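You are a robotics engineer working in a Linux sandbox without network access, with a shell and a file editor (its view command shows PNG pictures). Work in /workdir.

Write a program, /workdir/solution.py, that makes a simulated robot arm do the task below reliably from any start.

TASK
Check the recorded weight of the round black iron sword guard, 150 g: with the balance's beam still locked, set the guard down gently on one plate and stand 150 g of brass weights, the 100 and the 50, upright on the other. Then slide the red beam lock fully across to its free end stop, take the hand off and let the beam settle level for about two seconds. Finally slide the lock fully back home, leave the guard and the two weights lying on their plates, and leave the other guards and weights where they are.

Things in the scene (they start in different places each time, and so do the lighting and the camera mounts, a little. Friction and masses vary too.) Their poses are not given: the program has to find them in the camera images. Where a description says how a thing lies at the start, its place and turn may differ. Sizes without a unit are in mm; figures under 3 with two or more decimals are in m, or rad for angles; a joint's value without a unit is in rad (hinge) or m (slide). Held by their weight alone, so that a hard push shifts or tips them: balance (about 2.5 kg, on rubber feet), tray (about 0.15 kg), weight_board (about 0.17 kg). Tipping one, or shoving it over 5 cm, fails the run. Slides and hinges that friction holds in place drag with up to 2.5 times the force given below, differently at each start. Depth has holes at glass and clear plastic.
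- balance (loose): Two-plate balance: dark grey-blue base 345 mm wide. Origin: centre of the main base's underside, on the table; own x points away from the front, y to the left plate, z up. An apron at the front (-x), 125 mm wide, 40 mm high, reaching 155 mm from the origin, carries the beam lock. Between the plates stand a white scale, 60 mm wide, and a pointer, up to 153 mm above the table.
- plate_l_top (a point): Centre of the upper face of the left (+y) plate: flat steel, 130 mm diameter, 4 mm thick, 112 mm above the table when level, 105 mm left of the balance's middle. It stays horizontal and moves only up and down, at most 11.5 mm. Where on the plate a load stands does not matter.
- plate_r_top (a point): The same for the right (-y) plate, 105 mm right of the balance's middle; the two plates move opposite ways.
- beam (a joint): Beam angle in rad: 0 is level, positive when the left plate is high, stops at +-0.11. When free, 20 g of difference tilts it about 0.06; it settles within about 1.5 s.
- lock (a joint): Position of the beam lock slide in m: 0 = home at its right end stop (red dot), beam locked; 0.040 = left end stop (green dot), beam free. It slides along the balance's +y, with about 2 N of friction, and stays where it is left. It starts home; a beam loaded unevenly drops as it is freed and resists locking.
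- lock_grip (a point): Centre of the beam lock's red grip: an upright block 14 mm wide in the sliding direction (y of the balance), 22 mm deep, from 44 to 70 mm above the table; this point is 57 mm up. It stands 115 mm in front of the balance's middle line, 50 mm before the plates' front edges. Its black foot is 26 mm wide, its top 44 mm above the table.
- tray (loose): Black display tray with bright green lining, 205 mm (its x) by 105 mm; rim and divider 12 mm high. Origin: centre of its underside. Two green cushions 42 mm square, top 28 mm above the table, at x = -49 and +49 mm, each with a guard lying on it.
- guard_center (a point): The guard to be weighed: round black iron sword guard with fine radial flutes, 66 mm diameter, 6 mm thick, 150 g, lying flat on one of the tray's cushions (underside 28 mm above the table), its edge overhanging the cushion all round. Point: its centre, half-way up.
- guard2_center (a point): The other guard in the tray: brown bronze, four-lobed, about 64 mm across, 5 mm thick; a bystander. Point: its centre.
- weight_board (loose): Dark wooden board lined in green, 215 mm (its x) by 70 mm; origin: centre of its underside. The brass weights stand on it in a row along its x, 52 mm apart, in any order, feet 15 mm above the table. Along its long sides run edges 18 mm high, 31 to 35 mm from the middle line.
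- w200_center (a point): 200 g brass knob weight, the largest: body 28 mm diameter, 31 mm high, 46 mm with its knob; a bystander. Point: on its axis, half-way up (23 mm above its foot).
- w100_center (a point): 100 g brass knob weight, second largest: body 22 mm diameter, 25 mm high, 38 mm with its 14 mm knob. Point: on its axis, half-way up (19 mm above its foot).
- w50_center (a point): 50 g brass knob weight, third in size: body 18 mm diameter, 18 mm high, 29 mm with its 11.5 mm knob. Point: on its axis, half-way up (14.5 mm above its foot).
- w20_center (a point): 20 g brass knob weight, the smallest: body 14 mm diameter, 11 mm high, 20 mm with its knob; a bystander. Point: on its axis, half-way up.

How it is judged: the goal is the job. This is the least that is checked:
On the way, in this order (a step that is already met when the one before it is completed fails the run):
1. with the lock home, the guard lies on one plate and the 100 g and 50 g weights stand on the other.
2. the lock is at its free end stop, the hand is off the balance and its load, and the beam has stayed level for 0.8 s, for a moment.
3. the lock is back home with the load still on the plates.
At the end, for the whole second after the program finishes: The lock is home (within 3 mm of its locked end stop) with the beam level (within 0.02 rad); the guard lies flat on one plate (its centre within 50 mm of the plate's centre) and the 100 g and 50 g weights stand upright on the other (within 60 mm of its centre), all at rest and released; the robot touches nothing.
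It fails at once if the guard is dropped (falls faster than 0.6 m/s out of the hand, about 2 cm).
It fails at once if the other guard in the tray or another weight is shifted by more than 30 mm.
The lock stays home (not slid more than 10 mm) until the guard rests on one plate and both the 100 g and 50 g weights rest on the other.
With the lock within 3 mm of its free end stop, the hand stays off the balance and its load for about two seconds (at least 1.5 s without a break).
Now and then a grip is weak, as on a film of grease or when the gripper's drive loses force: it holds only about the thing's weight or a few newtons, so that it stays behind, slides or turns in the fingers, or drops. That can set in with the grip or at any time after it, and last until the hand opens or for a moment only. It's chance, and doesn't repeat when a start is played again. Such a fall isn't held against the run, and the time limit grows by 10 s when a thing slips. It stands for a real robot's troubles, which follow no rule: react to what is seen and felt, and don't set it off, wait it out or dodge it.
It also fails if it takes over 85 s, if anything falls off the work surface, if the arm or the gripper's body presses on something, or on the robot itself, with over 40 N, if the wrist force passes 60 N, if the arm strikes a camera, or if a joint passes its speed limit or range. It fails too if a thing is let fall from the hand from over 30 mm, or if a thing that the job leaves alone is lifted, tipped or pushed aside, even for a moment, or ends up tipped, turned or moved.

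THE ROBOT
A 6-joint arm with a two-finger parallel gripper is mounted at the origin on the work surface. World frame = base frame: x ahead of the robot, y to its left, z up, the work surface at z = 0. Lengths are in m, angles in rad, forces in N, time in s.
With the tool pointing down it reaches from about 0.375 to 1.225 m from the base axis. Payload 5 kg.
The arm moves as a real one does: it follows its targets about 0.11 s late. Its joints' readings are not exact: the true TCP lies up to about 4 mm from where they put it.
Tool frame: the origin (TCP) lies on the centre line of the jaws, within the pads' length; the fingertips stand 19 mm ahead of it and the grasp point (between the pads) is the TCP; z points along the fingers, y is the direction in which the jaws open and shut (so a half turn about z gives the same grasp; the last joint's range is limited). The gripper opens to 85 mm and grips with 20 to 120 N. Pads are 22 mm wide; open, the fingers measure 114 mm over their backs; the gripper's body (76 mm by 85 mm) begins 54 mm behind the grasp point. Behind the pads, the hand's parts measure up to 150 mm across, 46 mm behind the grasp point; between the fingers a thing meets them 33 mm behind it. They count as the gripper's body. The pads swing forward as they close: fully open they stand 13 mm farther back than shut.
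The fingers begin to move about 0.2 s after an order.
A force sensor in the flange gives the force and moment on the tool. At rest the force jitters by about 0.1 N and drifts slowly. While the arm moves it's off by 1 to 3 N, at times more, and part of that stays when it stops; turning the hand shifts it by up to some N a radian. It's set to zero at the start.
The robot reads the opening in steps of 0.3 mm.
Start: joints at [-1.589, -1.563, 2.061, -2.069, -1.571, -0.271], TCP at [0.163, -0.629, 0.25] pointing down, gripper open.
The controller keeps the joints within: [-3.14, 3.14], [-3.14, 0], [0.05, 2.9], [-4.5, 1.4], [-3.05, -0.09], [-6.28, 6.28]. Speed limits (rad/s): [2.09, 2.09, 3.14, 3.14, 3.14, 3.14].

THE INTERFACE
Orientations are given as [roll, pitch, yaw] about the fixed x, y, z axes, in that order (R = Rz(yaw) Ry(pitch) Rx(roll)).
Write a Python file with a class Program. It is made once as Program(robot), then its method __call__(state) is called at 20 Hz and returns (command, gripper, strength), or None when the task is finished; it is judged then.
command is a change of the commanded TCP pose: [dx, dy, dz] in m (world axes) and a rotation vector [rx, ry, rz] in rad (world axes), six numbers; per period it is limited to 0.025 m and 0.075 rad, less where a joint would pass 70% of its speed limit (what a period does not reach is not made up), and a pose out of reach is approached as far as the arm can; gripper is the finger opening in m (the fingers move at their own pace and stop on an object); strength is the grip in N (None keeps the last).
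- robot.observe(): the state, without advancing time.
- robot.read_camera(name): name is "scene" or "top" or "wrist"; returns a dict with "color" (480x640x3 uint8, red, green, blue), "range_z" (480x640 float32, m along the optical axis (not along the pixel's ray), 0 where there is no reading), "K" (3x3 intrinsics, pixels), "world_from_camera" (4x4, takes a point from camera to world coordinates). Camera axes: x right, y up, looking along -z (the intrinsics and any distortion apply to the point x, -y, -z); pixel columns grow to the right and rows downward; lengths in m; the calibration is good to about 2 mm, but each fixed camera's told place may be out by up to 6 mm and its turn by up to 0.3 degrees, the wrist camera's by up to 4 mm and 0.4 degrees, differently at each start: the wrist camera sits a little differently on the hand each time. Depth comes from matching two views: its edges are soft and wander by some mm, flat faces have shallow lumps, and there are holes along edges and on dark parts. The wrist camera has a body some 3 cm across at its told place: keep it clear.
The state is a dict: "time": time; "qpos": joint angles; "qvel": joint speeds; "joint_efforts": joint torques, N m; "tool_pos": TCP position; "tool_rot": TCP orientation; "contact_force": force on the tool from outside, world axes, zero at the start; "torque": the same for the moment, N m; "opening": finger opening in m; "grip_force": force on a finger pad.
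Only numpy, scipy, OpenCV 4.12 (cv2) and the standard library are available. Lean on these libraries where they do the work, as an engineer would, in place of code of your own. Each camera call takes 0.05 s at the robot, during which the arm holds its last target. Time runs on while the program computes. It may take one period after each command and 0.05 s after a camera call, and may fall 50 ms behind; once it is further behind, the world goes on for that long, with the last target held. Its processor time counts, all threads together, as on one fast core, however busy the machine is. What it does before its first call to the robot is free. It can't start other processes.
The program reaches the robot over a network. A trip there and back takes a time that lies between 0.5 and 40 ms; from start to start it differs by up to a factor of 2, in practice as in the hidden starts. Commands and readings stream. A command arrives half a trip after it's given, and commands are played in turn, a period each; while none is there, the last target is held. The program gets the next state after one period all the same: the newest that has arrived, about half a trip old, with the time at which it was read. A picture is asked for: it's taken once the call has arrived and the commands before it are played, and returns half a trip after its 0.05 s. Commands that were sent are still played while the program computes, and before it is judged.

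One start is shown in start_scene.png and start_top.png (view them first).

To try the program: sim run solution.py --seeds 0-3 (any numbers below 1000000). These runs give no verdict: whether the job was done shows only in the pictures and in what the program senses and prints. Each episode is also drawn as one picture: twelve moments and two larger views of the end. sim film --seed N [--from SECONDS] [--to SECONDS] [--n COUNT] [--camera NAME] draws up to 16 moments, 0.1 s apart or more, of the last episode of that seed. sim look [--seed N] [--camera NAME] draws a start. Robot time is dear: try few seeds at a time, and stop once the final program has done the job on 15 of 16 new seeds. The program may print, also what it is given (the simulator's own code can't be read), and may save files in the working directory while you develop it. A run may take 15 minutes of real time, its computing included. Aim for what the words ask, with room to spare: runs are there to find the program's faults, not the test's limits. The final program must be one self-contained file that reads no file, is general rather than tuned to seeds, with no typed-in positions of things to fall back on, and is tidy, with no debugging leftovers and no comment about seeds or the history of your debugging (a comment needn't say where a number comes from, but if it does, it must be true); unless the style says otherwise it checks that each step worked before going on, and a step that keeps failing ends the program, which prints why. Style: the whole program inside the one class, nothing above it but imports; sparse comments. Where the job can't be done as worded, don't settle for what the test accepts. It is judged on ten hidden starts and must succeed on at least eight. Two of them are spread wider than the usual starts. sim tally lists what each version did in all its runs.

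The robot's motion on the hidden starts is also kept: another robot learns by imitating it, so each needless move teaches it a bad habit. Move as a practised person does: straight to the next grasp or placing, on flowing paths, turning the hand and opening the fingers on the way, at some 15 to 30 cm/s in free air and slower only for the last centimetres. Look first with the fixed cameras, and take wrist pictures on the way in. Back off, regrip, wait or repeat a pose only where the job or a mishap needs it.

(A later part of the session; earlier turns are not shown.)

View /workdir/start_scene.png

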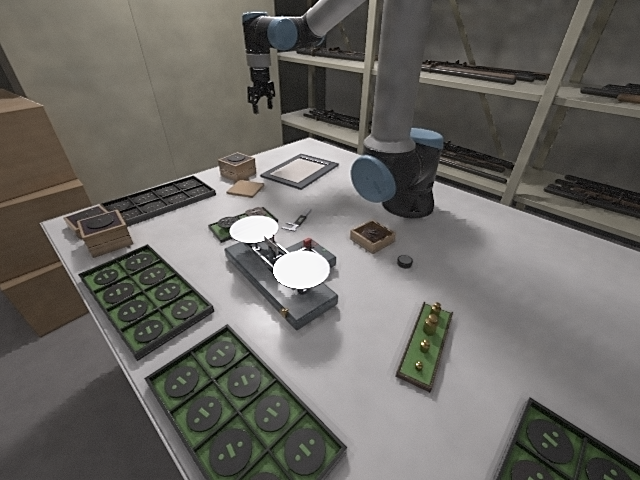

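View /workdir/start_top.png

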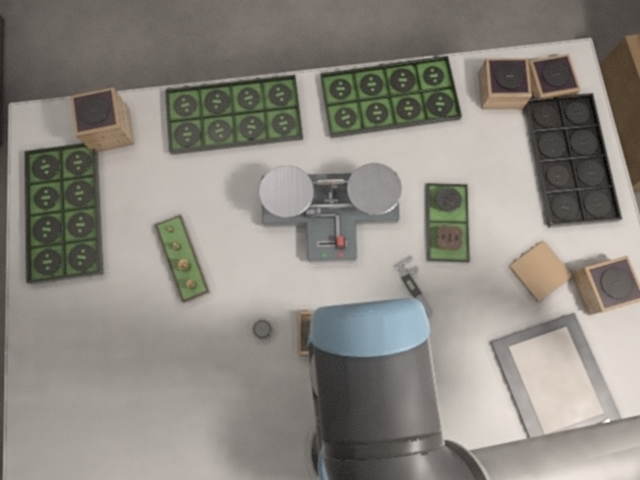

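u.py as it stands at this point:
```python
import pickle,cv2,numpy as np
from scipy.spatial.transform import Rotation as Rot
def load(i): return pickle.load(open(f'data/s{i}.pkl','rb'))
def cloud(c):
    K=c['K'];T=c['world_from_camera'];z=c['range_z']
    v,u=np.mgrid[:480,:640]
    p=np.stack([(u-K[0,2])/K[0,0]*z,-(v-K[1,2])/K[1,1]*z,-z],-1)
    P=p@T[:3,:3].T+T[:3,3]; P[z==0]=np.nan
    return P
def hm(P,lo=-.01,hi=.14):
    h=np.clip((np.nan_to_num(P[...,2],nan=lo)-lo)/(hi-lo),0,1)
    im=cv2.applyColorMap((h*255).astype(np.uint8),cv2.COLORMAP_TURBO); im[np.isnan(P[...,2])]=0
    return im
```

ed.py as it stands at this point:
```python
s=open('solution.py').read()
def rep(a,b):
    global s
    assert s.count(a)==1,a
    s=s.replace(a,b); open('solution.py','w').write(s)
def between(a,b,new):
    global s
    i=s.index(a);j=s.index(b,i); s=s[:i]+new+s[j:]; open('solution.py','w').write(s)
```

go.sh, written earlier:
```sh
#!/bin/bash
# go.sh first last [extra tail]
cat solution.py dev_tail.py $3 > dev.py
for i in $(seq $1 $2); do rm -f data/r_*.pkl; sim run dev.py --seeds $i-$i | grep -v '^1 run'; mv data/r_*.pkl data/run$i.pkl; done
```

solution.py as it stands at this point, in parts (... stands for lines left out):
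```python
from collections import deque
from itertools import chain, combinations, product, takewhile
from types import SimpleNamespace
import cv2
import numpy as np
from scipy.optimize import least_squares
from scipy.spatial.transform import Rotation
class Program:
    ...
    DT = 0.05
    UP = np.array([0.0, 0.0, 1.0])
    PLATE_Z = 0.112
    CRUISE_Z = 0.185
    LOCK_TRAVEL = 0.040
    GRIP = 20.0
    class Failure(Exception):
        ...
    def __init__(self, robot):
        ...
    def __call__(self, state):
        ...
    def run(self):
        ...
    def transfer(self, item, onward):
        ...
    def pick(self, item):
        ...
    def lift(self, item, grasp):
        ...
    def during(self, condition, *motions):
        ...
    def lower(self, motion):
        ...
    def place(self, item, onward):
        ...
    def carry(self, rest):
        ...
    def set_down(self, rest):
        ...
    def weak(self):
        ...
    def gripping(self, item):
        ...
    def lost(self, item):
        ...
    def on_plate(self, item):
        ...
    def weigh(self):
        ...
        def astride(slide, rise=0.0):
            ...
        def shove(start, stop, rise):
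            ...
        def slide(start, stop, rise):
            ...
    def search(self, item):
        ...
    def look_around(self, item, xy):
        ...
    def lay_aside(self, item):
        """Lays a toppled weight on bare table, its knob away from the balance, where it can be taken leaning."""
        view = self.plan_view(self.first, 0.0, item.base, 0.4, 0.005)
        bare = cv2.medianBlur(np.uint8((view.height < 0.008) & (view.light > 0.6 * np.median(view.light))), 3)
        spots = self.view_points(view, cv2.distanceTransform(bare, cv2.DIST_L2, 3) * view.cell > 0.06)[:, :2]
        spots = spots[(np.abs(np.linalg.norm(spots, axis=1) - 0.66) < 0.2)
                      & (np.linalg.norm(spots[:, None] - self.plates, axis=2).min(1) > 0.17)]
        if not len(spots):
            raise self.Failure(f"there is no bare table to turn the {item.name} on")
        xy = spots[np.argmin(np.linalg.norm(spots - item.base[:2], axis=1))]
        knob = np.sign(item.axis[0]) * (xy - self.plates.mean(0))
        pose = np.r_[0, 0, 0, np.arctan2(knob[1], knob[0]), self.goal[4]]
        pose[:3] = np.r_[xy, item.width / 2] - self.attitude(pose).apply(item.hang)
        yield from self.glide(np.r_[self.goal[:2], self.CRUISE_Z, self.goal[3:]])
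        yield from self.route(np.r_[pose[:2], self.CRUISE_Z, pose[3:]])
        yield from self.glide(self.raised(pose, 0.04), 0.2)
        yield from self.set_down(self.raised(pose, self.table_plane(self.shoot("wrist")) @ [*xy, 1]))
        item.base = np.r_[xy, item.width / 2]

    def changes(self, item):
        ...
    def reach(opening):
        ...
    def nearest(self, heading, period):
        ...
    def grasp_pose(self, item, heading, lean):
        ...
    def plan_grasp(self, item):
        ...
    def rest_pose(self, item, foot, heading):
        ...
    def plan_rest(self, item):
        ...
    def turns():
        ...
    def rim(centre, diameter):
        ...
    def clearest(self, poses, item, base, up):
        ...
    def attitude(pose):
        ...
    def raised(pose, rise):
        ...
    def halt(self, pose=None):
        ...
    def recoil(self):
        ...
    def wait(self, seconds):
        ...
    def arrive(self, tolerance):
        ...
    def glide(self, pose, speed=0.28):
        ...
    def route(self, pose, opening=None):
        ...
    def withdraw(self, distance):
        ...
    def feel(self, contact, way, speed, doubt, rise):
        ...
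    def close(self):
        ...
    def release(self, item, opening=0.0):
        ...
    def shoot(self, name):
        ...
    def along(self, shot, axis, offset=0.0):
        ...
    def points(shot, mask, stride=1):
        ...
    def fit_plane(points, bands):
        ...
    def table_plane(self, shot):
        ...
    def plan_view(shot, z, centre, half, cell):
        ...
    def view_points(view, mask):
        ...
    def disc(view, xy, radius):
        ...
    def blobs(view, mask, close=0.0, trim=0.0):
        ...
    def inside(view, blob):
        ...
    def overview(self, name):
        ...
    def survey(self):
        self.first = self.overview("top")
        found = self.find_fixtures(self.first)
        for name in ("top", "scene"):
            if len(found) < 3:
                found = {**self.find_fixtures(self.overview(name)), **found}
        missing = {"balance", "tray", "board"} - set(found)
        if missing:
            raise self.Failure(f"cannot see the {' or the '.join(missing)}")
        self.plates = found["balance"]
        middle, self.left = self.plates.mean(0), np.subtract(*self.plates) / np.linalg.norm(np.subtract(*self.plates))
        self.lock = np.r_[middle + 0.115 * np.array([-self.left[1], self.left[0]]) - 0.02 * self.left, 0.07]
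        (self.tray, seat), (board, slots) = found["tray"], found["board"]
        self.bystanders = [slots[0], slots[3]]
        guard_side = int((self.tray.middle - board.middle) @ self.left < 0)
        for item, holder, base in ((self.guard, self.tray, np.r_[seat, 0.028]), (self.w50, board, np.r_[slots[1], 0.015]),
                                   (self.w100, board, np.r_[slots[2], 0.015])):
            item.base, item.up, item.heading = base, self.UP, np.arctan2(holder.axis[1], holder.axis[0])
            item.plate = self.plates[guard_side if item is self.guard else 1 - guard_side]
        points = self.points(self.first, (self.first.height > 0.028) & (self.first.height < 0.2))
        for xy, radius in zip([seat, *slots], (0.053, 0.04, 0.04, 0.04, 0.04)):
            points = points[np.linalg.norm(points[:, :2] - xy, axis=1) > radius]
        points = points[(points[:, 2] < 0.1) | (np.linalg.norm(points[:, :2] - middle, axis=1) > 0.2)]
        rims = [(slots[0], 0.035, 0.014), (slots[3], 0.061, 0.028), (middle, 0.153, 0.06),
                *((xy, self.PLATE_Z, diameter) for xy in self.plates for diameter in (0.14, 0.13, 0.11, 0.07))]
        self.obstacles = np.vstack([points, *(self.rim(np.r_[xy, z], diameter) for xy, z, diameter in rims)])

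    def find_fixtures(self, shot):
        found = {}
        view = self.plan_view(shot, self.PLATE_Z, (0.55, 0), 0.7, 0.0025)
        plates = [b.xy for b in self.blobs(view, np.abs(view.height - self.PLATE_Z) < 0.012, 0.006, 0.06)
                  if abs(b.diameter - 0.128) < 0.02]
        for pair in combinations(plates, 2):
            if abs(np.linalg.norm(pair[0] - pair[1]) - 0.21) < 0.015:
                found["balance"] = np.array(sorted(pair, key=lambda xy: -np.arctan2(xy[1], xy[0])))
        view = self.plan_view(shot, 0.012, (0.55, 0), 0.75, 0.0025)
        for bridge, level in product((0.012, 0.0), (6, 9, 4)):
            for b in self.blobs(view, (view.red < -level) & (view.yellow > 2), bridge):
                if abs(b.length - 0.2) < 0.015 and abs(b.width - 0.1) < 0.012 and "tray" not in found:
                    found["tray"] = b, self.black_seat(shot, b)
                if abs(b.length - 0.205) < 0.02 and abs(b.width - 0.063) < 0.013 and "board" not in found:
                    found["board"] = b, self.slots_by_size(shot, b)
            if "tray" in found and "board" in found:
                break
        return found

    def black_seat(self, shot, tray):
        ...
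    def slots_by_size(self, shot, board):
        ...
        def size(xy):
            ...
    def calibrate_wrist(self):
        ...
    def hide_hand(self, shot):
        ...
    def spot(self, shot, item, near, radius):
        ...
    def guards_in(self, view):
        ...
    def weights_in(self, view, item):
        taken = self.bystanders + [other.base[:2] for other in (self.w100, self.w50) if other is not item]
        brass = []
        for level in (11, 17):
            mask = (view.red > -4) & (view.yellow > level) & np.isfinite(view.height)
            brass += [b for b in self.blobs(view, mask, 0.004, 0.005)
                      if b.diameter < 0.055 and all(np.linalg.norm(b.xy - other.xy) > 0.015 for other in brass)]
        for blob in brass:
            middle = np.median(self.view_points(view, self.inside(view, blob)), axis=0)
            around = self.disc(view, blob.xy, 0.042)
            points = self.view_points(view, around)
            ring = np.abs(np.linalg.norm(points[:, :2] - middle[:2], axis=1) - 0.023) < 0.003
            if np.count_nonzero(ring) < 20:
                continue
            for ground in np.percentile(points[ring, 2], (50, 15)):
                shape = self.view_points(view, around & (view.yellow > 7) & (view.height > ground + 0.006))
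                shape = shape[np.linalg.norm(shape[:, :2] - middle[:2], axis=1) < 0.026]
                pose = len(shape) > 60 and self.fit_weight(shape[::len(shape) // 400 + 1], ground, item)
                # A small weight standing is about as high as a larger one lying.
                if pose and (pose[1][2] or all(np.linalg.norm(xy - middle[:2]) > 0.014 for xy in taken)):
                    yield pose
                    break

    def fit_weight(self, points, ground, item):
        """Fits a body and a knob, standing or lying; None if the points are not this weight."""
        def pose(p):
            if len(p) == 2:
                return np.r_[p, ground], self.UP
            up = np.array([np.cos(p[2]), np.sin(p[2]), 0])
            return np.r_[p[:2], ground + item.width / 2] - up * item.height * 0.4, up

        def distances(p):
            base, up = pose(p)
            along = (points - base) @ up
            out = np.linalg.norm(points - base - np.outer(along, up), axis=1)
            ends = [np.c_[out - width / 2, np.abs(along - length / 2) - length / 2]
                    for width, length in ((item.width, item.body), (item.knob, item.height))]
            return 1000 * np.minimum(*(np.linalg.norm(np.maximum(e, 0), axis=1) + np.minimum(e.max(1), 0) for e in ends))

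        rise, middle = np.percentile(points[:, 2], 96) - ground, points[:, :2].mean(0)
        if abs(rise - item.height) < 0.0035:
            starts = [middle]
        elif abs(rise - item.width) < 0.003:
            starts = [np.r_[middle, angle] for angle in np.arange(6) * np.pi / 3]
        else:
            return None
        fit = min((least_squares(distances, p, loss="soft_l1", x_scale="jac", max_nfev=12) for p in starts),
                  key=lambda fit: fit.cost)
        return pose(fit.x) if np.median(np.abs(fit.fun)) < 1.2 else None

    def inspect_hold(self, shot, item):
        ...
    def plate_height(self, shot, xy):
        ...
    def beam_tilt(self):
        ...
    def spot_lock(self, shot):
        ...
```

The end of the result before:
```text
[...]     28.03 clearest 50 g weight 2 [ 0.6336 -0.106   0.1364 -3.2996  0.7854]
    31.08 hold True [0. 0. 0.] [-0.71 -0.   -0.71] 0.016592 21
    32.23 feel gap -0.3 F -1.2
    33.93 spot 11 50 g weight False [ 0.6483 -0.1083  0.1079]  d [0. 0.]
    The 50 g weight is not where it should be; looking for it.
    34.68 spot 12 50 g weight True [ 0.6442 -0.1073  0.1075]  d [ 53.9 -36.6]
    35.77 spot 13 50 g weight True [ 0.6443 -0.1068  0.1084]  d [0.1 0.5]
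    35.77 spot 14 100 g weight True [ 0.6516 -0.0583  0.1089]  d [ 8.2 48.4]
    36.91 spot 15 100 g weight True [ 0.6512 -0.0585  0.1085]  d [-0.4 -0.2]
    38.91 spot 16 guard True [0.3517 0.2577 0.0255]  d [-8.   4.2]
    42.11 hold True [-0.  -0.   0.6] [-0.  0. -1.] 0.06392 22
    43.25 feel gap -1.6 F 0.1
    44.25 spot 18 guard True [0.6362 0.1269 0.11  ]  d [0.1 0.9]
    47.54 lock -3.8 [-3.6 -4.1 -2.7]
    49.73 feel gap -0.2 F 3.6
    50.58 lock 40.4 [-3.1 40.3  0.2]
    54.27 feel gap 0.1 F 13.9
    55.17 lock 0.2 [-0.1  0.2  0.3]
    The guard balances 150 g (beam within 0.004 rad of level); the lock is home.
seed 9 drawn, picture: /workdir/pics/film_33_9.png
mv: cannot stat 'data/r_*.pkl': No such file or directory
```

```bash
cd /workdir; sim tally | tail -8; cat > v3.py <<'E'
from u import *
from solution import Program
class Rb:
    def __init__(s,d): s.d=d
    def read_camera(s,n): return s.d[n]
class P(Program):
    def fit_weight(s,pts,g,it):
        r=Program.fit_weight(s,pts,g,it);print('  ',len(pts),pts.mean(0).round(3),round(g,4),round(np.percentile(pts[:,2],96)-g,4),r);return r
log,pics=pickle.load(open('data/run10.pkl','rb'));d=load(10);p=P(Rb(d));p(d['st'])
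for k in (6,7,9):
    d['wrist']=pics[k][2];print(p.spot(p.shoot('wrist'),p.w100,np.array([.58,.23]),.16))
E
python3 v3.py; sim film --seed 1 --from 26 --to 36 --n 16
```

View /workdir/pics/film_32_1.png

```text
version 8, dev.py: 1 runs, on seeds 1; peak wrist force 54 N, highest fall 87 mm, largest shift of a thing to be left alone 1 mm
version 9, dev.py: 1 runs, on seeds 0; peak wrist force 12 N, highest fall 21 mm, largest shift of a thing to be left alone 0 mm
version 10, dev.py: 1 runs, on seeds 1; peak wrist force 10 N, highest fall 92 mm, largest shift of a thing to be left alone 0 mm
version 11, dev.py: 1 runs, on seeds 1; peak wrist force 7 N, highest fall 95 mm, largest shift of a thing to be left alone 0 mm
version 12, dev.py: 1 runs, on seeds 10; peak wrist force 12 N, highest fall 121 mm, largest shift of a thing to be left alone 3 mm
version 13, dev.py: 1 runs, on seeds 1; peak wrist force 62 N, highest fall 95 mm, largest shift of a thing to be left alone 0 mm
version 14, dev.py: 1 runs, on seeds 9; peak wrist force 12 N, highest fall 104 mm, largest shift of a thing to be left alone 2 mm
The program as it stands hasn't run.
   276 [0.532 0.323 0.034] 0.0144 0.0299 None
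   285 [0.532 0.323 0.034] 0.0135 0.0307 None
   134 [0.581 0.309 0.027] 0.0137 0.0202 None
   143 [0.581 0.31  0.027] 0.0127 0.0212 None
   306 [0.577 0.263 0.019] 0.0107 0.01 None
   372 [0.581 0.266 0.015] -0.0018 0.0219 None
   193 [0.488 0.063 0.06 ] 0.0386 0.0297 None
   292 [0.481 0.062 0.053] -0.001 0.0691 None
   280 [0.494 0.061 0.061] 0.0383 0.03 None
   283 [0.494 0.061 0.061] 0.0374 0.0309 None
False
   305 [0.433 0.356 0.047] 0.0134 0.0465 None
   309 [0.433 0.356 0.047] 0.0126 0.0472 None
   315 [0.529 0.324 0.03 ] 0.012 0.0289 None
   327 [0.529 0.324 0.03 ] 0.0112 0.0297 None
   162 [0.579 0.31  0.024] 0.0112 0.0194 (array([0.60777414, 0.32862472, 0.02216298]), array([-0.80975475, -0.58676848,  0.        ]))
   170 [0.579 0.31  0.023] 0.0104 0.0202 (array([0.58931971, 0.27813859, 0.02135342]), array([-0.24302556,  0.97001989,  0.        ]))
   113 [0.576 0.262 0.018] 0.0108 0.0075 None
   269 [0.577 0.268 0.013] -0.0039 0.0217 None
False
   346 [0.532 0.321 0.032] 0.013 0.0291 None
   362 [0.532 0.322 0.031] 0.0123 0.0298 None
   131 [0.581 0.308 0.026] 0.0125 0.0197 (array([0.55522661, 0.33122222, 0.02351183]), array([ 0.76637071, -0.64239858,  0.        ]))
   141 [0.581 0.307 0.025] 0.0117 0.0205 (array([0.5547839 , 0.33039981, 0.02269545]), array([ 0.78054521, -0.62509933,  0.        ]))
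   306 [0.579 0.259 0.019] 0.01 0.0105 None
   361 [0.58  0.262 0.015] -0.0023 0.0221 None
False
picture: /workdir/pics/part_2_1.png
```

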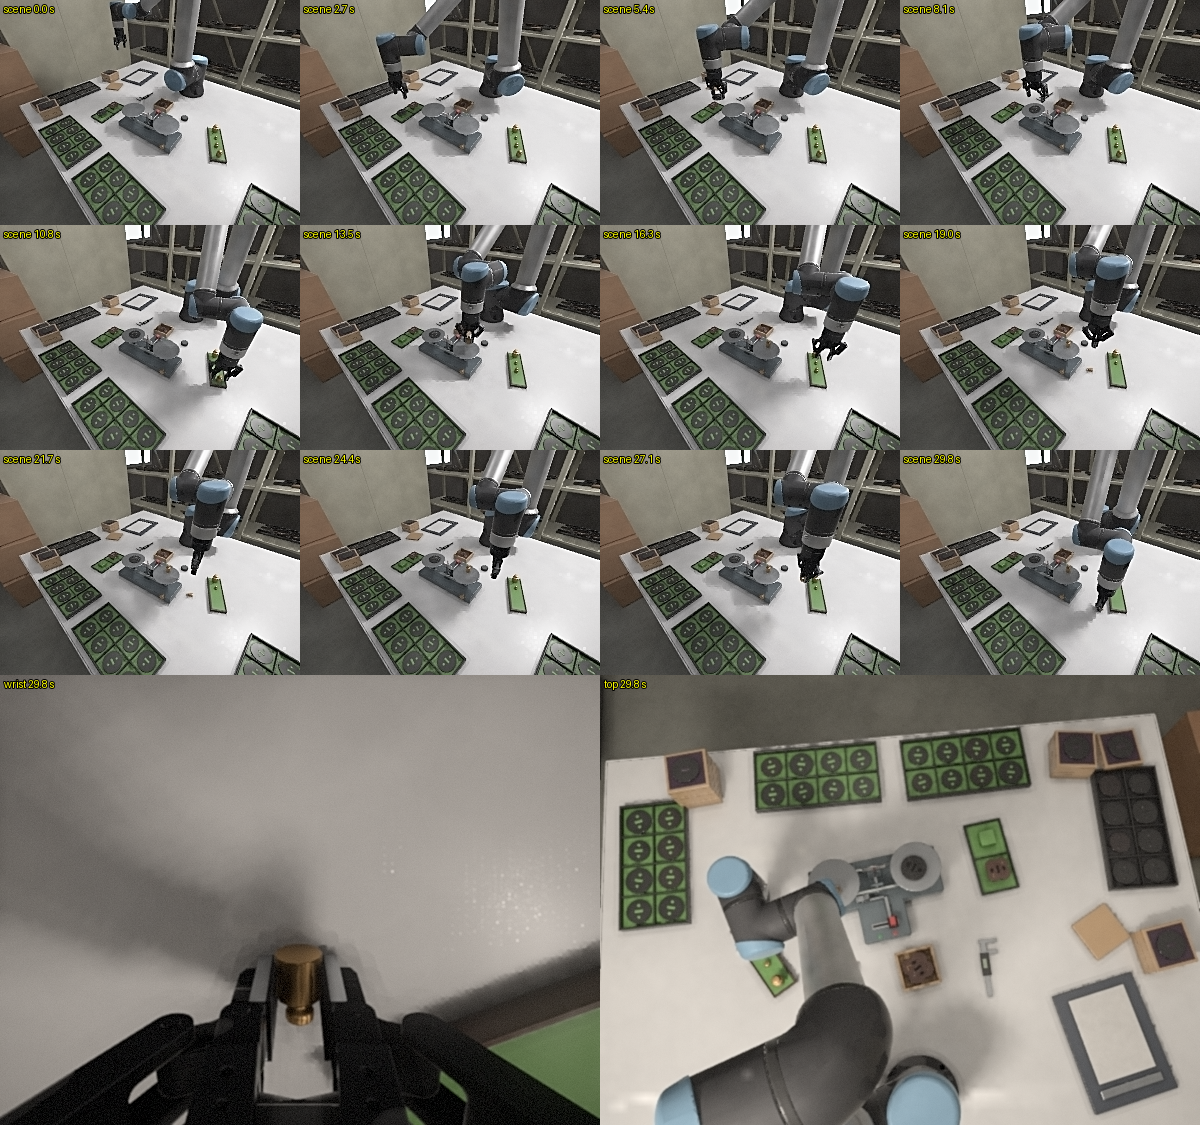

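```bash
cd /workdir; python3 - <<'E'
from ed import *
rep('''        yield from self.set_down(self.raised(pose, self.table_plane(self.shoot("wrist")) @ [*xy, 1]))
''','''        # The table has no give, so the weight is let go just short of it.
        pose[2] += self.table_plane(self.shoot("wrist")) @ [*xy, 1] + 0.0015
        yield from self.lower(chain(self.glide(pose, 0.07), self.arrive(0.001)))
''')
between("            for ground in np.percentile(points[ring","                shape = shape[np",'''            # The second try is for a weight hemmed in by higher things.
            for share, mask in ((50, around & (view.yellow > 7)), (15, self.inside(view, blob) & (view.yellow > 13))):
                ground = np.percentile(points[ring, 2], share)
                shape = self.view_points(view, mask & (view.height > ground + 0.006))
''')
rep('''        return pose(fit.x) if np.median(np.abs(fit.fun)) < 1.2 else None
''','''        base, up = pose(fit.x)
        spans = up[2] or np.ptp(points @ up) > 0.75 * item.height
        return (base, up) if spans and np.median(np.abs(fit.fun)) < 1.2 else None
''')
E
python3 v3.py | grep -v None; python3 v.py | tail -18 | grep -c None
sed "s/__PLAN__/{'50 g weight':.045}/" inj.py > inj1.py; ./go.sh 1 1 inj1.py
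```

```text
   249 [0.58  0.261 0.016] -0.0018 0.0223 (array([0.56465939, 0.26511483, 0.00921237]), array([ 0.98176283, -0.19010981,  0.        ]))
True
   238 [0.576 0.263 0.014] -0.0039 0.022 (array([0.56445464, 0.26402921, 0.00706332]), array([ 0.96638196, -0.25711069,  0.        ]))
True
   241 [0.58  0.257 0.017] -0.0023 0.0225 (array([0.56482378, 0.2645168 , 0.00867061]), array([ 0.93863794, -0.34490408,  0.        ]))
True
1
seed 1: ran (53.59 s, 0.22 s of it while the program computed)
  peaks (forces smoothed over 0.04 s; joint_speed as a share of its limit): {'wrist_N': 9.68, 'joint_speed': 0.44}
  printed:
    2.77 spot 2 guard True [ 0.6431 -0.2511  0.025 ]  d [ 4.8 -8.4]
    5.71 hold True [ 0.  -0.   0.1] [ 0.  0. -1.] 0.064192 22
    6.95 feel gap -2.1 F 0.7
    7.95 spot 4 guard True [ 0.5495 -0.0351  0.1076]  d [-0.3 -0.2]
    9.94 spot 5 100 g weight True [0.4437 0.4144 0.012 ]  d [ 0.5 -4.6]
    12.94 hold True [0. 0. 0.] [-0.  0. -1.] 0.021216 22
    14.04 feel gap -1.0 F 0.9
    14.99 spot 7 100 g weight True [0.5035 0.1605 0.1113]  d [0.3 0.2]
    16.18 spot 8 50 g weight True [0.4041 0.3832 0.0122]  d [ 5.5 -9. ]
    18.23 INJECT [0.4092 0.3762 0.0868]
    The 50 g weight is not where it should be; looking for it.
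    19.27 spot 9 50 g weight True [0.4681 0.2917 0.0061] [ 0.5027 -0.8644  0.    ] d [-13.1  15.2]
    19.67 spot 10 50 g weight True [0.4683 0.2916 0.0061] [ 0.502  -0.8649  0.    ] d [-12.9  15.1]
    19.67 clearest 50 g weight 6 [ 0.4754  0.2795  0.0189  2.0967 -0.    ]
    The 50 g weight is not where it should be; looking for it.
    31.13 spot 12 50 g weight True [0.5117 0.3451 0.0062] [-0.1774  0.9841  0.    ] d [ -0.3 -15.3]
    31.48 spot 13 50 g weight True [0.5111 0.3451 0.0062] [-0.135   0.9908  0.    ] d [ -0.9 -15.3]
    35.17 clearest 50 g weight 12 [ 0.5601  0.1806  0.1364 -0.3882  0.7854]
    39.02 hold True [0. 0. 0.] [-0.71 -0.   -0.71] 0.01632 21
    40.06 feel gap -0.2 F -4.4
    41.76 spot 15 50 g weight True [0.5475 0.1861 0.1105]  d [ 1.1 -0.2]
    42.51 spot 16 100 g weight True [0.503  0.1611 0.1103]  d [-47.6  14.5]
    43.56 spot 17 100 g weight True [0.503  0.1607 0.1102]  d [ 0.  -0.4]
    44.60 lock -6.5 [ 5.2 -5.9 -3.1]
    46.74 feel gap 0.1 F -0.7
    47.54 lock 40.2 [-5.1 39.9  0.2]
    51.28 feel gap -0.2 F 17.8
    52.18 lock -0.3 [ 0.  -0.3  0.3]
    The guard balances 150 g (beam within 0.003 rad of level); the lock is home.
seed 1 drawn, picture: /workdir/pics/film_34_1.png
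```

```bash
cd /workdir; sed -n 1,430p solution.py; awk 'length>120{print FILENAME": "FNR": "length}' solution.py; wc -l solution.py
```

```text
from collections import deque
from itertools import chain, combinations, product, takewhile
from types import SimpleNamespace

import cv2
import numpy as np
from scipy.optimize import least_squares
from scipy.spatial.transform import Rotation


class Program:
    """Weighs the iron guard against 150 g of brass on the two-plate balance.

    The job is a generator that yields once a period. A pose is (x, y, z, heading, lean):
    the hand points down and is leant about the axis along which its jaws move.
    """

    DT = 0.05
    UP = np.array([0.0, 0.0, 1.0])
    PLATE_Z = 0.112
    CRUISE_Z = 0.185
    LOCK_TRAVEL = 0.040
    GRIP = 20.0

    class Failure(Exception):
        pass

    def __init__(self, robot):
        cv2.setNumThreads(1)
        self.robot = robot
        self.rows, self.cols = np.mgrid[:480, :640].astype(np.float32)
        self.mount = np.eye(4)
        self.blend = np.hanning(11)[1:-1] / np.hanning(11).sum()
        self.jaw = 0.085
        self.guard = SimpleNamespace(name="guard", width=0.066, height=0.006, gape=0.085, bare=0.003)
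        self.w100 = SimpleNamespace(name="100 g weight", width=0.022, height=0.038, gape=0.044, bare=0.005,
                                    body=0.025, knob=0.014)
        self.w50 = SimpleNamespace(name="50 g weight", width=0.018, height=0.029, gape=0.040, bare=0.005,
                                   body=0.018, knob=0.0115)
        self.items = self.guard, self.w100, self.w50
        self.placed = []
        self.clutter = None
        self.job = None
        cv2.cvtColor(np.zeros((1, 1, 3), np.uint8), cv2.COLOR_RGB2Lab)  # builds OpenCV's colour tables

    def __call__(self, state):
        self.state = state
        if self.job is None:
            self.sent = np.r_[state["tool_pos"], state["tool_rot"][2], 0.0]
            self.home = self.sent.copy()
            self.halt()
            self.job = self.run()
        try:
            next(self.job)
        except StopIteration:
            return None
        except self.Failure as why:
            print(f"Stopped: {why}")
            return None
        # Averaging the recent goals rounds the corners and eases starts and stops.
        self.trail.append(self.goal.copy())
        pose = self.blend @ np.array(self.trail)
        turn = (self.attitude(pose) * self.attitude(self.sent).inv()).as_rotvec()
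        command = np.r_[pose[:3] - self.sent[:3], turn]
        self.sent = pose
        return command, self.jaw, self.GRIP

    # ---- The job ----

    def run(self):
        self.calibrate_wrist()
        self.survey()
        items = [self.w100, self.w50]
        nearness = [np.linalg.norm(item.base - self.home[:3]) for item in (self.guard, self.w100)]
        items.insert(0 if nearness[0] < nearness[1] else 2, self.guard)
        stops = [item.base[:2] for item in items[1:]] + [self.lock[:2]]
        for item, onward in zip(items, stops):
            yield from self.transfer(item, onward)
        yield from self.weigh()

    def transfer(self, item, onward):
        neighbours = []
        for _ in range(5):
            held = yield from self.pick(item)
            if not (held and (yield from self.place(item, onward))):
                self.halt()
                yield from self.release(item, item.gape - 0.003)
                if held and item.up[2] == 1 and item.base[2] < 0.1 and np.linalg.norm(self.goal[:2] - item.base[:2]) < 0.03:
                    print(f"The {item.name} slipped as it was lifted; trying again.")
                    continue
                print(f"The {item.name} is not where it should be; looking for it.")
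                neighbours += [other for other in self.placed if all(other is not n for n in neighbours)
                               and np.linalg.norm(other.base[:2] - self.goal[:2]) < 0.12]
                yield from self.search(item)
            if self.on_plate(item):
                break
        else:
            raise self.Failure(f"the {item.name} could not be set on its plate")
        self.placed.append(item)
        self.clutter = None
        for other in neighbours:
            yield from self.search(other)
            if not self.on_plate(other):
                self.placed = [thing for thing in self.placed if thing is not other]
                yield from self.transfer(other, onward)

    def pick(self, item):
        grasp = self.plan_grasp(item)
        back = np.r_[-self.attitude(grasp).apply(self.UP), 0, 0]
        yield from self.route(grasp + 0.1 * back, item.gape)
        yield from self.glide(grasp + 0.035 * back, 0.2)
        if item.up[2] == 1:
            if not self.spot(self.shoot("wrist"), item, item.base, 0.028) or item.up[2] < 1:
                return False
            grasp = self.grasp_pose(item, grasp[3], 0.0)
        to_hand = self.attitude(grasp).inv()
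        item.hang = to_hand.apply(item.base - grasp[:3]) * [1, 0, 1]
        item.axis = to_hand.apply(item.up)
        yield from self.glide(grasp + 0.025 * back, 0.15)
        if not (yield from self.lower(chain(self.glide(grasp, 0.09), self.arrive(0.006)))):
            return False
        for _ in range(3):
            yield from self.close()
            if not self.gripping(item):
                return False
            if (yield from self.lift(item, grasp)):
                self.clutter = None
                return True
            print(f"The grip on the {item.name} is weak; gripping again.")
            yield from self.release(item)
        return False

    def lift(self, item, grasp):
        """Lifts straight up. If the grip gives way, goes back down to the grasp and returns False."""
        for _ in range(3):
            first = self.raised(self.goal, 0.012)
            if (yield from self.during(lambda: not self.weak(), self.glide(first, 0.08),
                                       self.glide(self.raised(grasp, 0.05), 0.22))):
                break
            if (yield from self.during(lambda: self.weak() and self.gripping(item),
                                       self.glide(grasp, 0.03), self.arrive(0.001))):
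                return False
            if not self.gripping(item):
                break
        return True

    def during(self, condition, *motions):
        """Runs motions while a condition holds; halts and returns False when it no longer does."""
        for _ in chain(*motions):
            if not condition():
                self.halt()
                return False
            yield
        return True

    def lower(self, motion):
        """Runs a downward motion; stops and returns False if the hand meets something."""
        calm = self.state["contact_force"][2]
        clear = yield from self.during(lambda: self.state["contact_force"][2] - calm < 9, motion)
        if not clear:
            self.recoil()
        return clear

    def place(self, item, onward):
        if item.up[2] == 0 and item.axis[2] > -0.3:
            yield from self.during(lambda: not self.lost(item), self.lay_aside(item))
            return False
        rest = self.plan_rest(item)
        if not (yield from self.during(lambda: not self.lost(item), self.carry(rest))):
            return False
        shot = self.shoot("wrist")
        if not self.inspect_hold(shot, item) and self.state["grip_force"] < 1:
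            return False
        foot = np.r_[item.target, self.plate_height(shot, item.plate)]
        if not (yield from self.during(lambda: not self.lost(item), self.set_down(self.rest_pose(item, foot, rest[3])))):
            return False
        item.base, item.up = foot, self.UP
        yield from self.release(item)
        yield from self.withdraw(0.07)
        away = onward - self.goal[:2]
        yield from self.glide(np.r_[self.goal[:2] + 0.06 * away / max(np.linalg.norm(away), 0.06), self.goal[2:4], 0])
        return self.spot(self.shoot("wrist"), item, item.base, 0.02)

    def carry(self, rest):
        yield from self.route(np.r_[rest[:2], max(self.CRUISE_Z, rest[2] + 0.045), rest[3:]])
        yield from self.glide(self.raised(rest, 0.025), 0.15)
        yield from self.arrive(0.04)

    def set_down(self, rest):
        # Once the grip has given way, the thing may hang lower than it was seen to.
        descent = takewhile(lambda _: not self.weak(), self.glide(self.raised(rest, 0.004), 0.07))
        if (yield from self.lower(descent)):
            yield from self.feel(rest, -self.UP, speed=0.014, doubt=0.001, rise=1.2)

    def weak(self):
        return self.state["grip_force"] < 0.55 * self.GRIP

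    def gripping(self, item):
        return -0.0045 < self.state["opening"] - item.width < 0.002

    def lost(self, item):
        return self.state["opening"] < getattr(item, "knob", 0.058) - 0.003

    def on_plate(self, item):
        return (item.up[2] == 1 and abs(item.base[2] - self.PLATE_Z) < 0.008
                and np.linalg.norm(item.base[:2] - item.plate) < (0.038 if item is self.guard else 0.048))

    def weigh(self):
        heading = np.arctan2(-self.left[0], self.left[1])
        gape = 0.026
        slack = (gape - 0.014) / 2
        left = np.r_[self.left, 0]

        def astride(slide, rise=0.0):
            return np.r_[self.lock + slide * left + (self.reach(gape) - 0.016 + rise) * self.UP, heading, 0]

        def shove(start, stop, rise):
            """Pushes the grip to an end stop with the inside of one finger; returns where it then is."""
            way = np.sign(stop - start)
            yield from self.glide(astride(start, 0.025), 0.15)
            yield from self.glide(astride(start), 0.1)
            yield from self.glide(astride(start + way * slack), 0.025)
            yield from self.glide(astride(stop + way * (slack - 0.0025)), 0.06)
            yield from self.feel(astride(stop + way * slack), way * left, speed=0.006, doubt=0.002, rise=3.0)
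            yield from self.glide(astride(stop + way * slack / 3), 0.04)
            yield from self.glide(astride(stop, rise), 0.15)
            yield from self.arrive(0.004)
            return (self.spot_lock(self.shoot("wrist")) - self.lock) @ left

        def slide(start, stop, rise):
            for _ in range(3):
                start = yield from shove(start, stop, rise)
                if abs(start - stop) < 0.002:
                    return
            raise self.Failure(f"the lock sticks {abs(start - stop) * 1000:.0f} mm from its end stop")

        yield from self.route(astride(0, 0.1), gape)
        yield from self.glide(astride(0, 0.035), 0.2)
        self.lock = self.spot_lock(self.shoot("wrist"))
        yield from slide(0.0, self.LOCK_TRAVEL, 0.045)
        yield from self.wait(1.0)
        for _ in range(5):
            tilt = self.beam_tilt()
            yield from self.wait(0.3)
            tilt = max(abs(tilt), abs(self.beam_tilt()))
            if tilt < 0.02:
                break
        yield from slide(self.LOCK_TRAVEL, 0.0, 0.06)
        if tilt >= 0.02:
            raise self.Failure(f"the beam settled {tilt:.3f} rad off level, so 150 g is not confirmed")
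        print(f"The guard balances 150 g (beam within {tilt:.3f} rad of level); the lock is home.")

    # ---- Mishaps ----

    def search(self, item):
        """Finds a lost thing: under the hand, where it last was, or wherever the table has changed."""
        here = self.state["tool_pos"][:2]
        if self.goal[2] < self.CRUISE_Z - 0.03:
            yield from self.withdraw(self.CRUISE_Z - self.goal[2])
        for xy in (here, item.base[:2]):
            if (yield from self.look_around(item, xy)):
                return
        yield from self.route(self.home)
        yield from self.arrive(0.02)
        for xy in sorted(self.changes(item), key=lambda xy: np.linalg.norm(xy - here))[:3]:
            if (yield from self.look_around(item, xy)):
                return
        raise self.Failure(f"the {item.name} is nowhere to be seen")

    def look_around(self, item, xy):
        seen = None
        for _ in range(6):
            self.jaw = 0.085
            yield from self.route(np.r_[xy, self.CRUISE_Z, self.goal[3], 0])
            yield from self.arrive(0.002)
            shot = self.shoot("wrist")
            if not self.spot(shot, item, xy, 0.16):
                return False
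            if seen is not None and np.linalg.norm(item.base - seen) < 0.003:
                self.clutter = self.points(shot, np.isfinite(shot.height), 3)
                return True
            seen = item.base
            if np.linalg.norm(seen[:2] - xy) > 0.03:
                xy = seen[:2]
            yield from self.wait(0.25)
        return False

    def lay_aside(self, item):
        """Lays a toppled weight on bare table, its knob away from the balance, where it can be taken leaning."""
        view = self.plan_view(self.first, 0.0, item.base, 0.4, 0.005)
        bare = cv2.medianBlur(np.uint8((view.height < 0.008) & (view.light > 0.6 * np.median(view.light))), 3)
        spots = self.view_points(view, cv2.distanceTransform(bare, cv2.DIST_L2, 3) * view.cell > 0.06)[:, :2]
        spots = spots[(np.abs(np.linalg.norm(spots, axis=1) - 0.66) < 0.2)
                      & (np.linalg.norm(spots[:, None] - self.plates, axis=2).min(1) > 0.17)]
        if not len(spots):
            raise self.Failure(f"there is no bare table to turn the {item.name} on")
        xy = spots[np.argmin(np.linalg.norm(spots - item.base[:2], axis=1))]
        knob = np.sign(item.axis[0]) * (xy - self.plates.mean(0))
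        pose = np.r_[0, 0, 0, np.arctan2(knob[1], knob[0]), self.goal[4]]
        pose[:3] = np.r_[xy, item.width / 2] - self.attitude(pose).apply(item.hang)
        yield from self.glide(np.r_[self.goal[:2], self.CRUISE_Z, self.goal[3:]])
        yield from self.route(np.r_[pose[:2], self.CRUISE_Z, pose[3:]])
        yield from self.glide(self.raised(pose, 0.04), 0.2)
        # The table has no give, so the weight is let go just short of it.
        pose[2] += self.table_plane(self.shoot("wrist")) @ [*xy, 1] + 0.0015
        yield from self.lower(chain(self.glide(pose, 0.07), self.arrive(0.001)))
        item.base = np.r_[xy, item.width / 2]

    def changes(self, item):
        views = [self.plan_view(shot, 0.01, (0.55, 0), 0.75, 0.0025) for shot in (self.first, self.overview("top"))]
        before, now = views
        if item is self.guard:
            changed, size = now.light < 0.7 * before.light * np.median(now.light / (before.light + 1)), 0.066
        else:
            changed, size = (now.yellow - before.yellow > 6) | (now.red - before.red > 6), item.width
            changed &= now.red > -6
        return [b.xy for b in self.blobs(now, changed & ~(now.height > 0.09), 0.0, 0.3 * size)
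                if 0.4 * size < b.diameter < 2.2 * size and 0.3 < np.linalg.norm(b.xy) < 1.1]

    # ---- Choosing poses ----

    @staticmethod
    def reach(opening):
        """How far the fingertips stand ahead of the TCP; they swing on links about 57 mm long."""
        return np.sqrt(0.0572 ** 2 - (opening / 2 - 0.0057) ** 2) - 0.0378

    def nearest(self, heading, period):
        return heading + period * np.round((self.goal[3] - heading) / period)

    def grasp_pose(self, item, heading, lean):
        pose = np.r_[0, 0, 0, heading, lean]
        tip = item.base + item.bare * item.up
        if item.up[2] == 0:
            # One corner of the pads just clears the ground now, the other the plate once it is stood up.
            tip = (item.base + (0.011 * np.cos(lean) + 0.003) * item.up
                   + (0.011 * abs(np.sin(lean)) + 0.0025 - item.width / 2) * self.UP)
        pose[:3] = tip - self.reach(item.width) * self.attitude(pose).apply(self.UP)
        return pose

    def plan_grasp(self, item):
        if item.up[2] == 1:
            options = [(self.nearest(item.heading, np.pi) + turn, 0.0) for turn in self.turns()]
        else:
            bearing = np.arctan2(item.up[1], item.up[0])
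            leans = np.radians([45, 35, 25, 0, -20, -40]) if item.up[2] == 0 else [np.arccos(item.up[2])]
            ways = sorted(((self.nearest(bearing, 2 * np.pi), 1), (self.nearest(bearing + np.pi, 2 * np.pi), -1)),
                          key=lambda way: abs(way[0] - self.goal[3]))
            options = [(heading, sign * lean) for lean, (heading, sign) in product(leans, ways)]
        return self.clearest([self.grasp_pose(item, *option) for option in options], item, item.base, item.up)

    def rest_pose(self, item, foot, heading):
        pose = np.r_[0, 0, 0, heading, np.arctan2(-item.axis[0], -item.axis[2])]
        pose[:3] = foot - self.attitude(pose).apply(item.hang)
        return pose

    def plan_rest(self, item):
        item.target = item.plate
        if item is not self.guard:
            others = [other.base[:2] for other in self.placed if other is not self.guard]
            if others:
                off = max(np.linalg.norm(item.plate - others[0]), 1e-6)
                way = (item.plate - others[0]) / off * np.clip(0.05 - off, 0.02, 0.038)
            else:
                way = np.array([np.cos(self.goal[3]), np.sin(self.goal[3])])
                way *= np.copysign(0.025, way @ (item.plate - item.base[:2]))
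            item.target = item.plate + way
        foot = np.r_[item.target, self.PLATE_Z]
        poses = [self.rest_pose(item, foot, self.goal[3] + turn) for turn in self.turns()]
        return self.clearest(poses, item, foot, self.UP)

    @staticmethod
    def turns():
        return np.radians(sorted(range(-180, 180, 10), key=abs))

    @staticmethod
    def rim(centre, diameter):
        angles = np.linspace(0, 2 * np.pi, 40)
        return centre + diameter / 2 * np.c_[np.cos(angles), np.sin(angles), 0 * angles]

    def clearest(self, poses, item, base, up):
        """The first pose at which the open hand, coming in along its axis, meets nothing."""
        points = np.vstack([self.obstacles, *(self.rim(other.base + other.height * other.up, other.width)
                                              for other in self.items if other is not item)])
        if self.clutter is not None:
            points = np.r_[points[np.linalg.norm(points - base, axis=1) > 0.065], self.clutter]
        points = points[np.abs(points[:, :2] - base[:2]).max(1) < 0.2]
        along = np.clip((points - base) @ up, 0, item.height)
        points = points[np.linalg.norm(points - base - np.outer(along, up), axis=1) > item.width / 2 + 0.009]
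        proud = points[:, 2] > base[2] + (0.006 if up[2] else -0.005)
        half, clashes = item.gape / 2, []
        for pose in poses:
            axes = self.attitude(pose).as_matrix()
            x, y, z = ((points - pose[:3]) @ axes).T
            y = np.abs(y)
            fingers = (np.abs(x) < 0.016) & (y < half + 0.018) & (z < self.reach(item.width)) & proud
            links = (np.abs(x) < 0.026) & (y < 0.071 + 0.25 * half) & (z < -0.036)
            body = (np.abs(x) < 0.046) & (y < 0.048) & (z < -0.05)
            camera = (np.abs(x - 0.06) < 0.038) & (y < 0.028) & (z < -0.097)
            cramped = np.linalg.norm(pose[:2] - 0.28 * axes[:2, 2]) < 0.27 or abs(pose[3]) > 4.7
            clashes.append(np.count_nonzero(fingers | links | body | camera) + 100 * cramped)
            if clashes[-1] < 3:
                break
        if min(clashes) > 150:
            raise self.Failure(f"there is no room for the hand around the {item.name}")
        return poses[np.argmin(clashes)]

    # ---- Motion ----

    @staticmethod
    def attitude(pose):
        return Rotation.from_euler("xyz", [np.pi, pose[4], pose[3]])

    @staticmethod
    def raised(pose, rise):
        return pose + [0, 0, rise, 0, 0]

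    def halt(self, pose=None):
        self.goal = (self.sent if pose is None else pose).copy()
        self.trail = deque([self.goal.copy()] * len(self.blend), len(self.blend))

    def recoil(self):
        """Takes back what has been commanded beyond the hand's present place."""
        self.halt(np.r_[self.state["tool_pos"], self.sent[3:]])

    def wait(self, seconds):
        for _ in range(round(seconds / self.DT)):
            yield

    def arrive(self, tolerance):
        for _ in self.wait(1.5):
solution.py: 88: 124
solution.py: 175: 121
solution.py: 596: 122
solution.py: 753: 121
815 solution.py
```

```bash
cd /workdir; python3 - <<'E'
from ed import *
between("        neighbours = []\n","            if self.on_plate(item):\n                break",'''        neighbours = {}
        for _ in range(5):
            held = yield from self.pick(item)
            if not (held and (yield from self.place(item, onward))):
                self.halt()
                yield from self.release(item, item.gape - 0.003)
                at_start = item.base[2] < 0.1 and np.linalg.norm(self.goal[:2] - item.base[:2]) < 0.03
                if held and at_start and item.up[2] == 1:
                    print(f"The {item.name} slipped as it was lifted; trying again.")
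                    continue
                print(f"The {item.name} is not in the hand or on its plate; looking for it.")
                neighbours.update({other.name: other for other in self.placed
                                   if np.linalg.norm(other.base[:2] - self.goal[:2]) < 0.12})
                yield from self.search(item)
''')
rep("        for other in neighbours:\n","        for other in neighbours.values():\n")
between('''        for _ in range(3):
            first = self.raised''',"    def during(",'''        top = self.raised(grasp, 0.05)
        for _ in range(3):
            rise = self.glide(self.raised(self.goal, 0.012), 0.08), self.glide(top, 0.22)
            if (yield from self.during(lambda: not self.weak(), *rise)):
                break
            back = self.glide(grasp, 0.03), self.arrive(0.001)
            if (yield from self.during(lambda: self.weak() and self.gripping(item), *back)):
                return False
            if not self.gripping(item):
                break
        yield from self.glide(top, 0.22)
        return True

''')
rep('''        if not (yield from self.during(lambda: not self.lost(item), self.set_down(self.rest_pose(item, foot, rest[3])))):
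''','''        rest = self.rest_pose(item, foot, rest[3])
        if not (yield from self.during(lambda: not self.lost(item), self.set_down(rest))):
''')
rep("(self.nearest(item.heading, np.pi) + turn, 0.0)","(item.heading + turn, 0.0)")
between("    def nearest(","    def grasp_pose",'''    def nearest(self, heading):
        return heading + 2 * np.pi * np.round((self.goal[3] - heading) / (2 * np.pi))

''')
between("            ways = sorted(((self.nearest","            options = [(heading, sign",'''            ways = sorted(((self.nearest(bearing), 1), (self.nearest(bearing + np.pi), -1)),
                          key=lambda way: abs(way[0] - self.goal[3]))
''')
between("        middle, self.left = self.plates.mean(0)","        points = self.points(self.first",'''        middle, span = self.plates.mean(0), self.plates[0] - self.plates[1]
        self.left = span / np.linalg.norm(span)
        ahead = np.array([self.left[1], -self.left[0]])
        self.lock = np.r_[middle - 0.115 * ahead - self.LOCK_TRAVEL / 2 * self.left, 0.07]
        (tray, seat), (board, slots) = found["tray"], found["board"]
        self.bystanders = [slots[0], slots[3]]
        guard_side = int((tray.middle - board.middle) @ self.left < 0)
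        for item, holder, xy, z in ((self.guard, tray, seat, 0.028), (self.w50, board, slots[1], 0.015),
                                    (self.w100, board, slots[2], 0.015)):
            axis = holder.axis * np.copysign(1, holder.axis @ ahead)
            item.base, item.up, item.heading = np.r_[xy, z], self.UP, np.arctan2(axis[1], axis[0])
            item.plate = self.plates[guard_side if item is self.guard else 1 - guard_side]
''')
rep("    GRIP = 20.0\n","    GRIP = 20.0\n    FIELD = (0.55, 0.0), 0.75, 0.0025  # centre, half width and cell of the surveyed area\n")
rep('''        views = [self.plan_view(shot, 0.01, (0.55, 0), 0.75, 0.0025) for shot in (self.first, self.overview("top"))]
        before, now = views
''','''        before, now = (self.plan_view(shot, 0.01, *self.FIELD) for shot in (self.first, self.overview("top")))
''')
rep("self.PLATE_Z, (0.55, 0), 0.7, 0.0025)","self.PLATE_Z, *self.FIELD)")
rep("0.012, (0.55, 0), 0.75, 0.0025)","0.012, *self.FIELD)")
rep("; they swing on links about 57 mm long.",", modelled as a swing on 57 mm links.")
rep("        self.guard = Simple","        # gape: the opening on the way in; bare: how much of the thing is left below the fingertips.\n        self.guard = Simple")
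rep('''    the hand points down and is leant about the axis along which its jaws move.
''','''    the hand points down and is leant about the axis along which its jaws move. A thing has
    a base (the centre of its underside) and an up (its axis); hang and axis are the same two
    in the hand's frame while it is held.
''')
rep('''            return 1000 * np.minimum(*(np.linalg.norm(np.maximum(e, 0), axis=1) + np.minimum(e.max(1), 0) for e in ends))
''','''            body, knob = (np.linalg.norm(np.maximum(e, 0), axis=1) + np.minimum(e.max(1), 0) for e in ends)
            return 1000 * np.minimum(body, knob)
''')
E
awk 'length>120{print FILENAME": "FNR": "length}' solution.py; sim run solution.py --seeds 100-103
```

```text
seed 100: ran (30.31 s)
  peaks (forces smoothed over 0.04 s; joint_speed as a share of its limit): {'wrist_N': 10.98, 'joint_speed': 0.23}
  printed:
    The guard balances 150 g (beam within 0.004 rad of level); the lock is home.
seed 101: ran (32.35 s)
  peaks (forces smoothed over 0.04 s; joint_speed as a share of its limit): {'wrist_N': 12.99, 'joint_speed': 0.38}
  printed:
    The guard balances 150 g (beam within 0.005 rad of level); the lock is home.
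seed 102: ran (30.28 s, 0.05 s of it while the program computed)
  peaks (forces smoothed over 0.04 s; joint_speed as a share of its limit): {'wrist_N': 11.4, 'joint_speed': 0.23}
  printed:
    The guard balances 150 g (beam within 0.008 rad of level); the lock is home.
seed 103: ran (31.36 s, 0.05 s of it while the program computed)
  peaks (forces smoothed over 0.04 s; joint_speed as a share of its limit): {'wrist_N': 13.95, 'joint_speed': 0.23}
  printed:
    The guard balances 150 g (beam within 0.007 rad of level); the lock is home.
seed 100 drawn, picture: /workdir/pics/film_38_100.png
seed 101 drawn, picture: /workdir/pics/film_38_101.png
seed 102 drawn, picture: /workdir/pics/film_38_102.png
seed 103 drawn, picture: /workdir/pics/film_38_103.png
4 run
```

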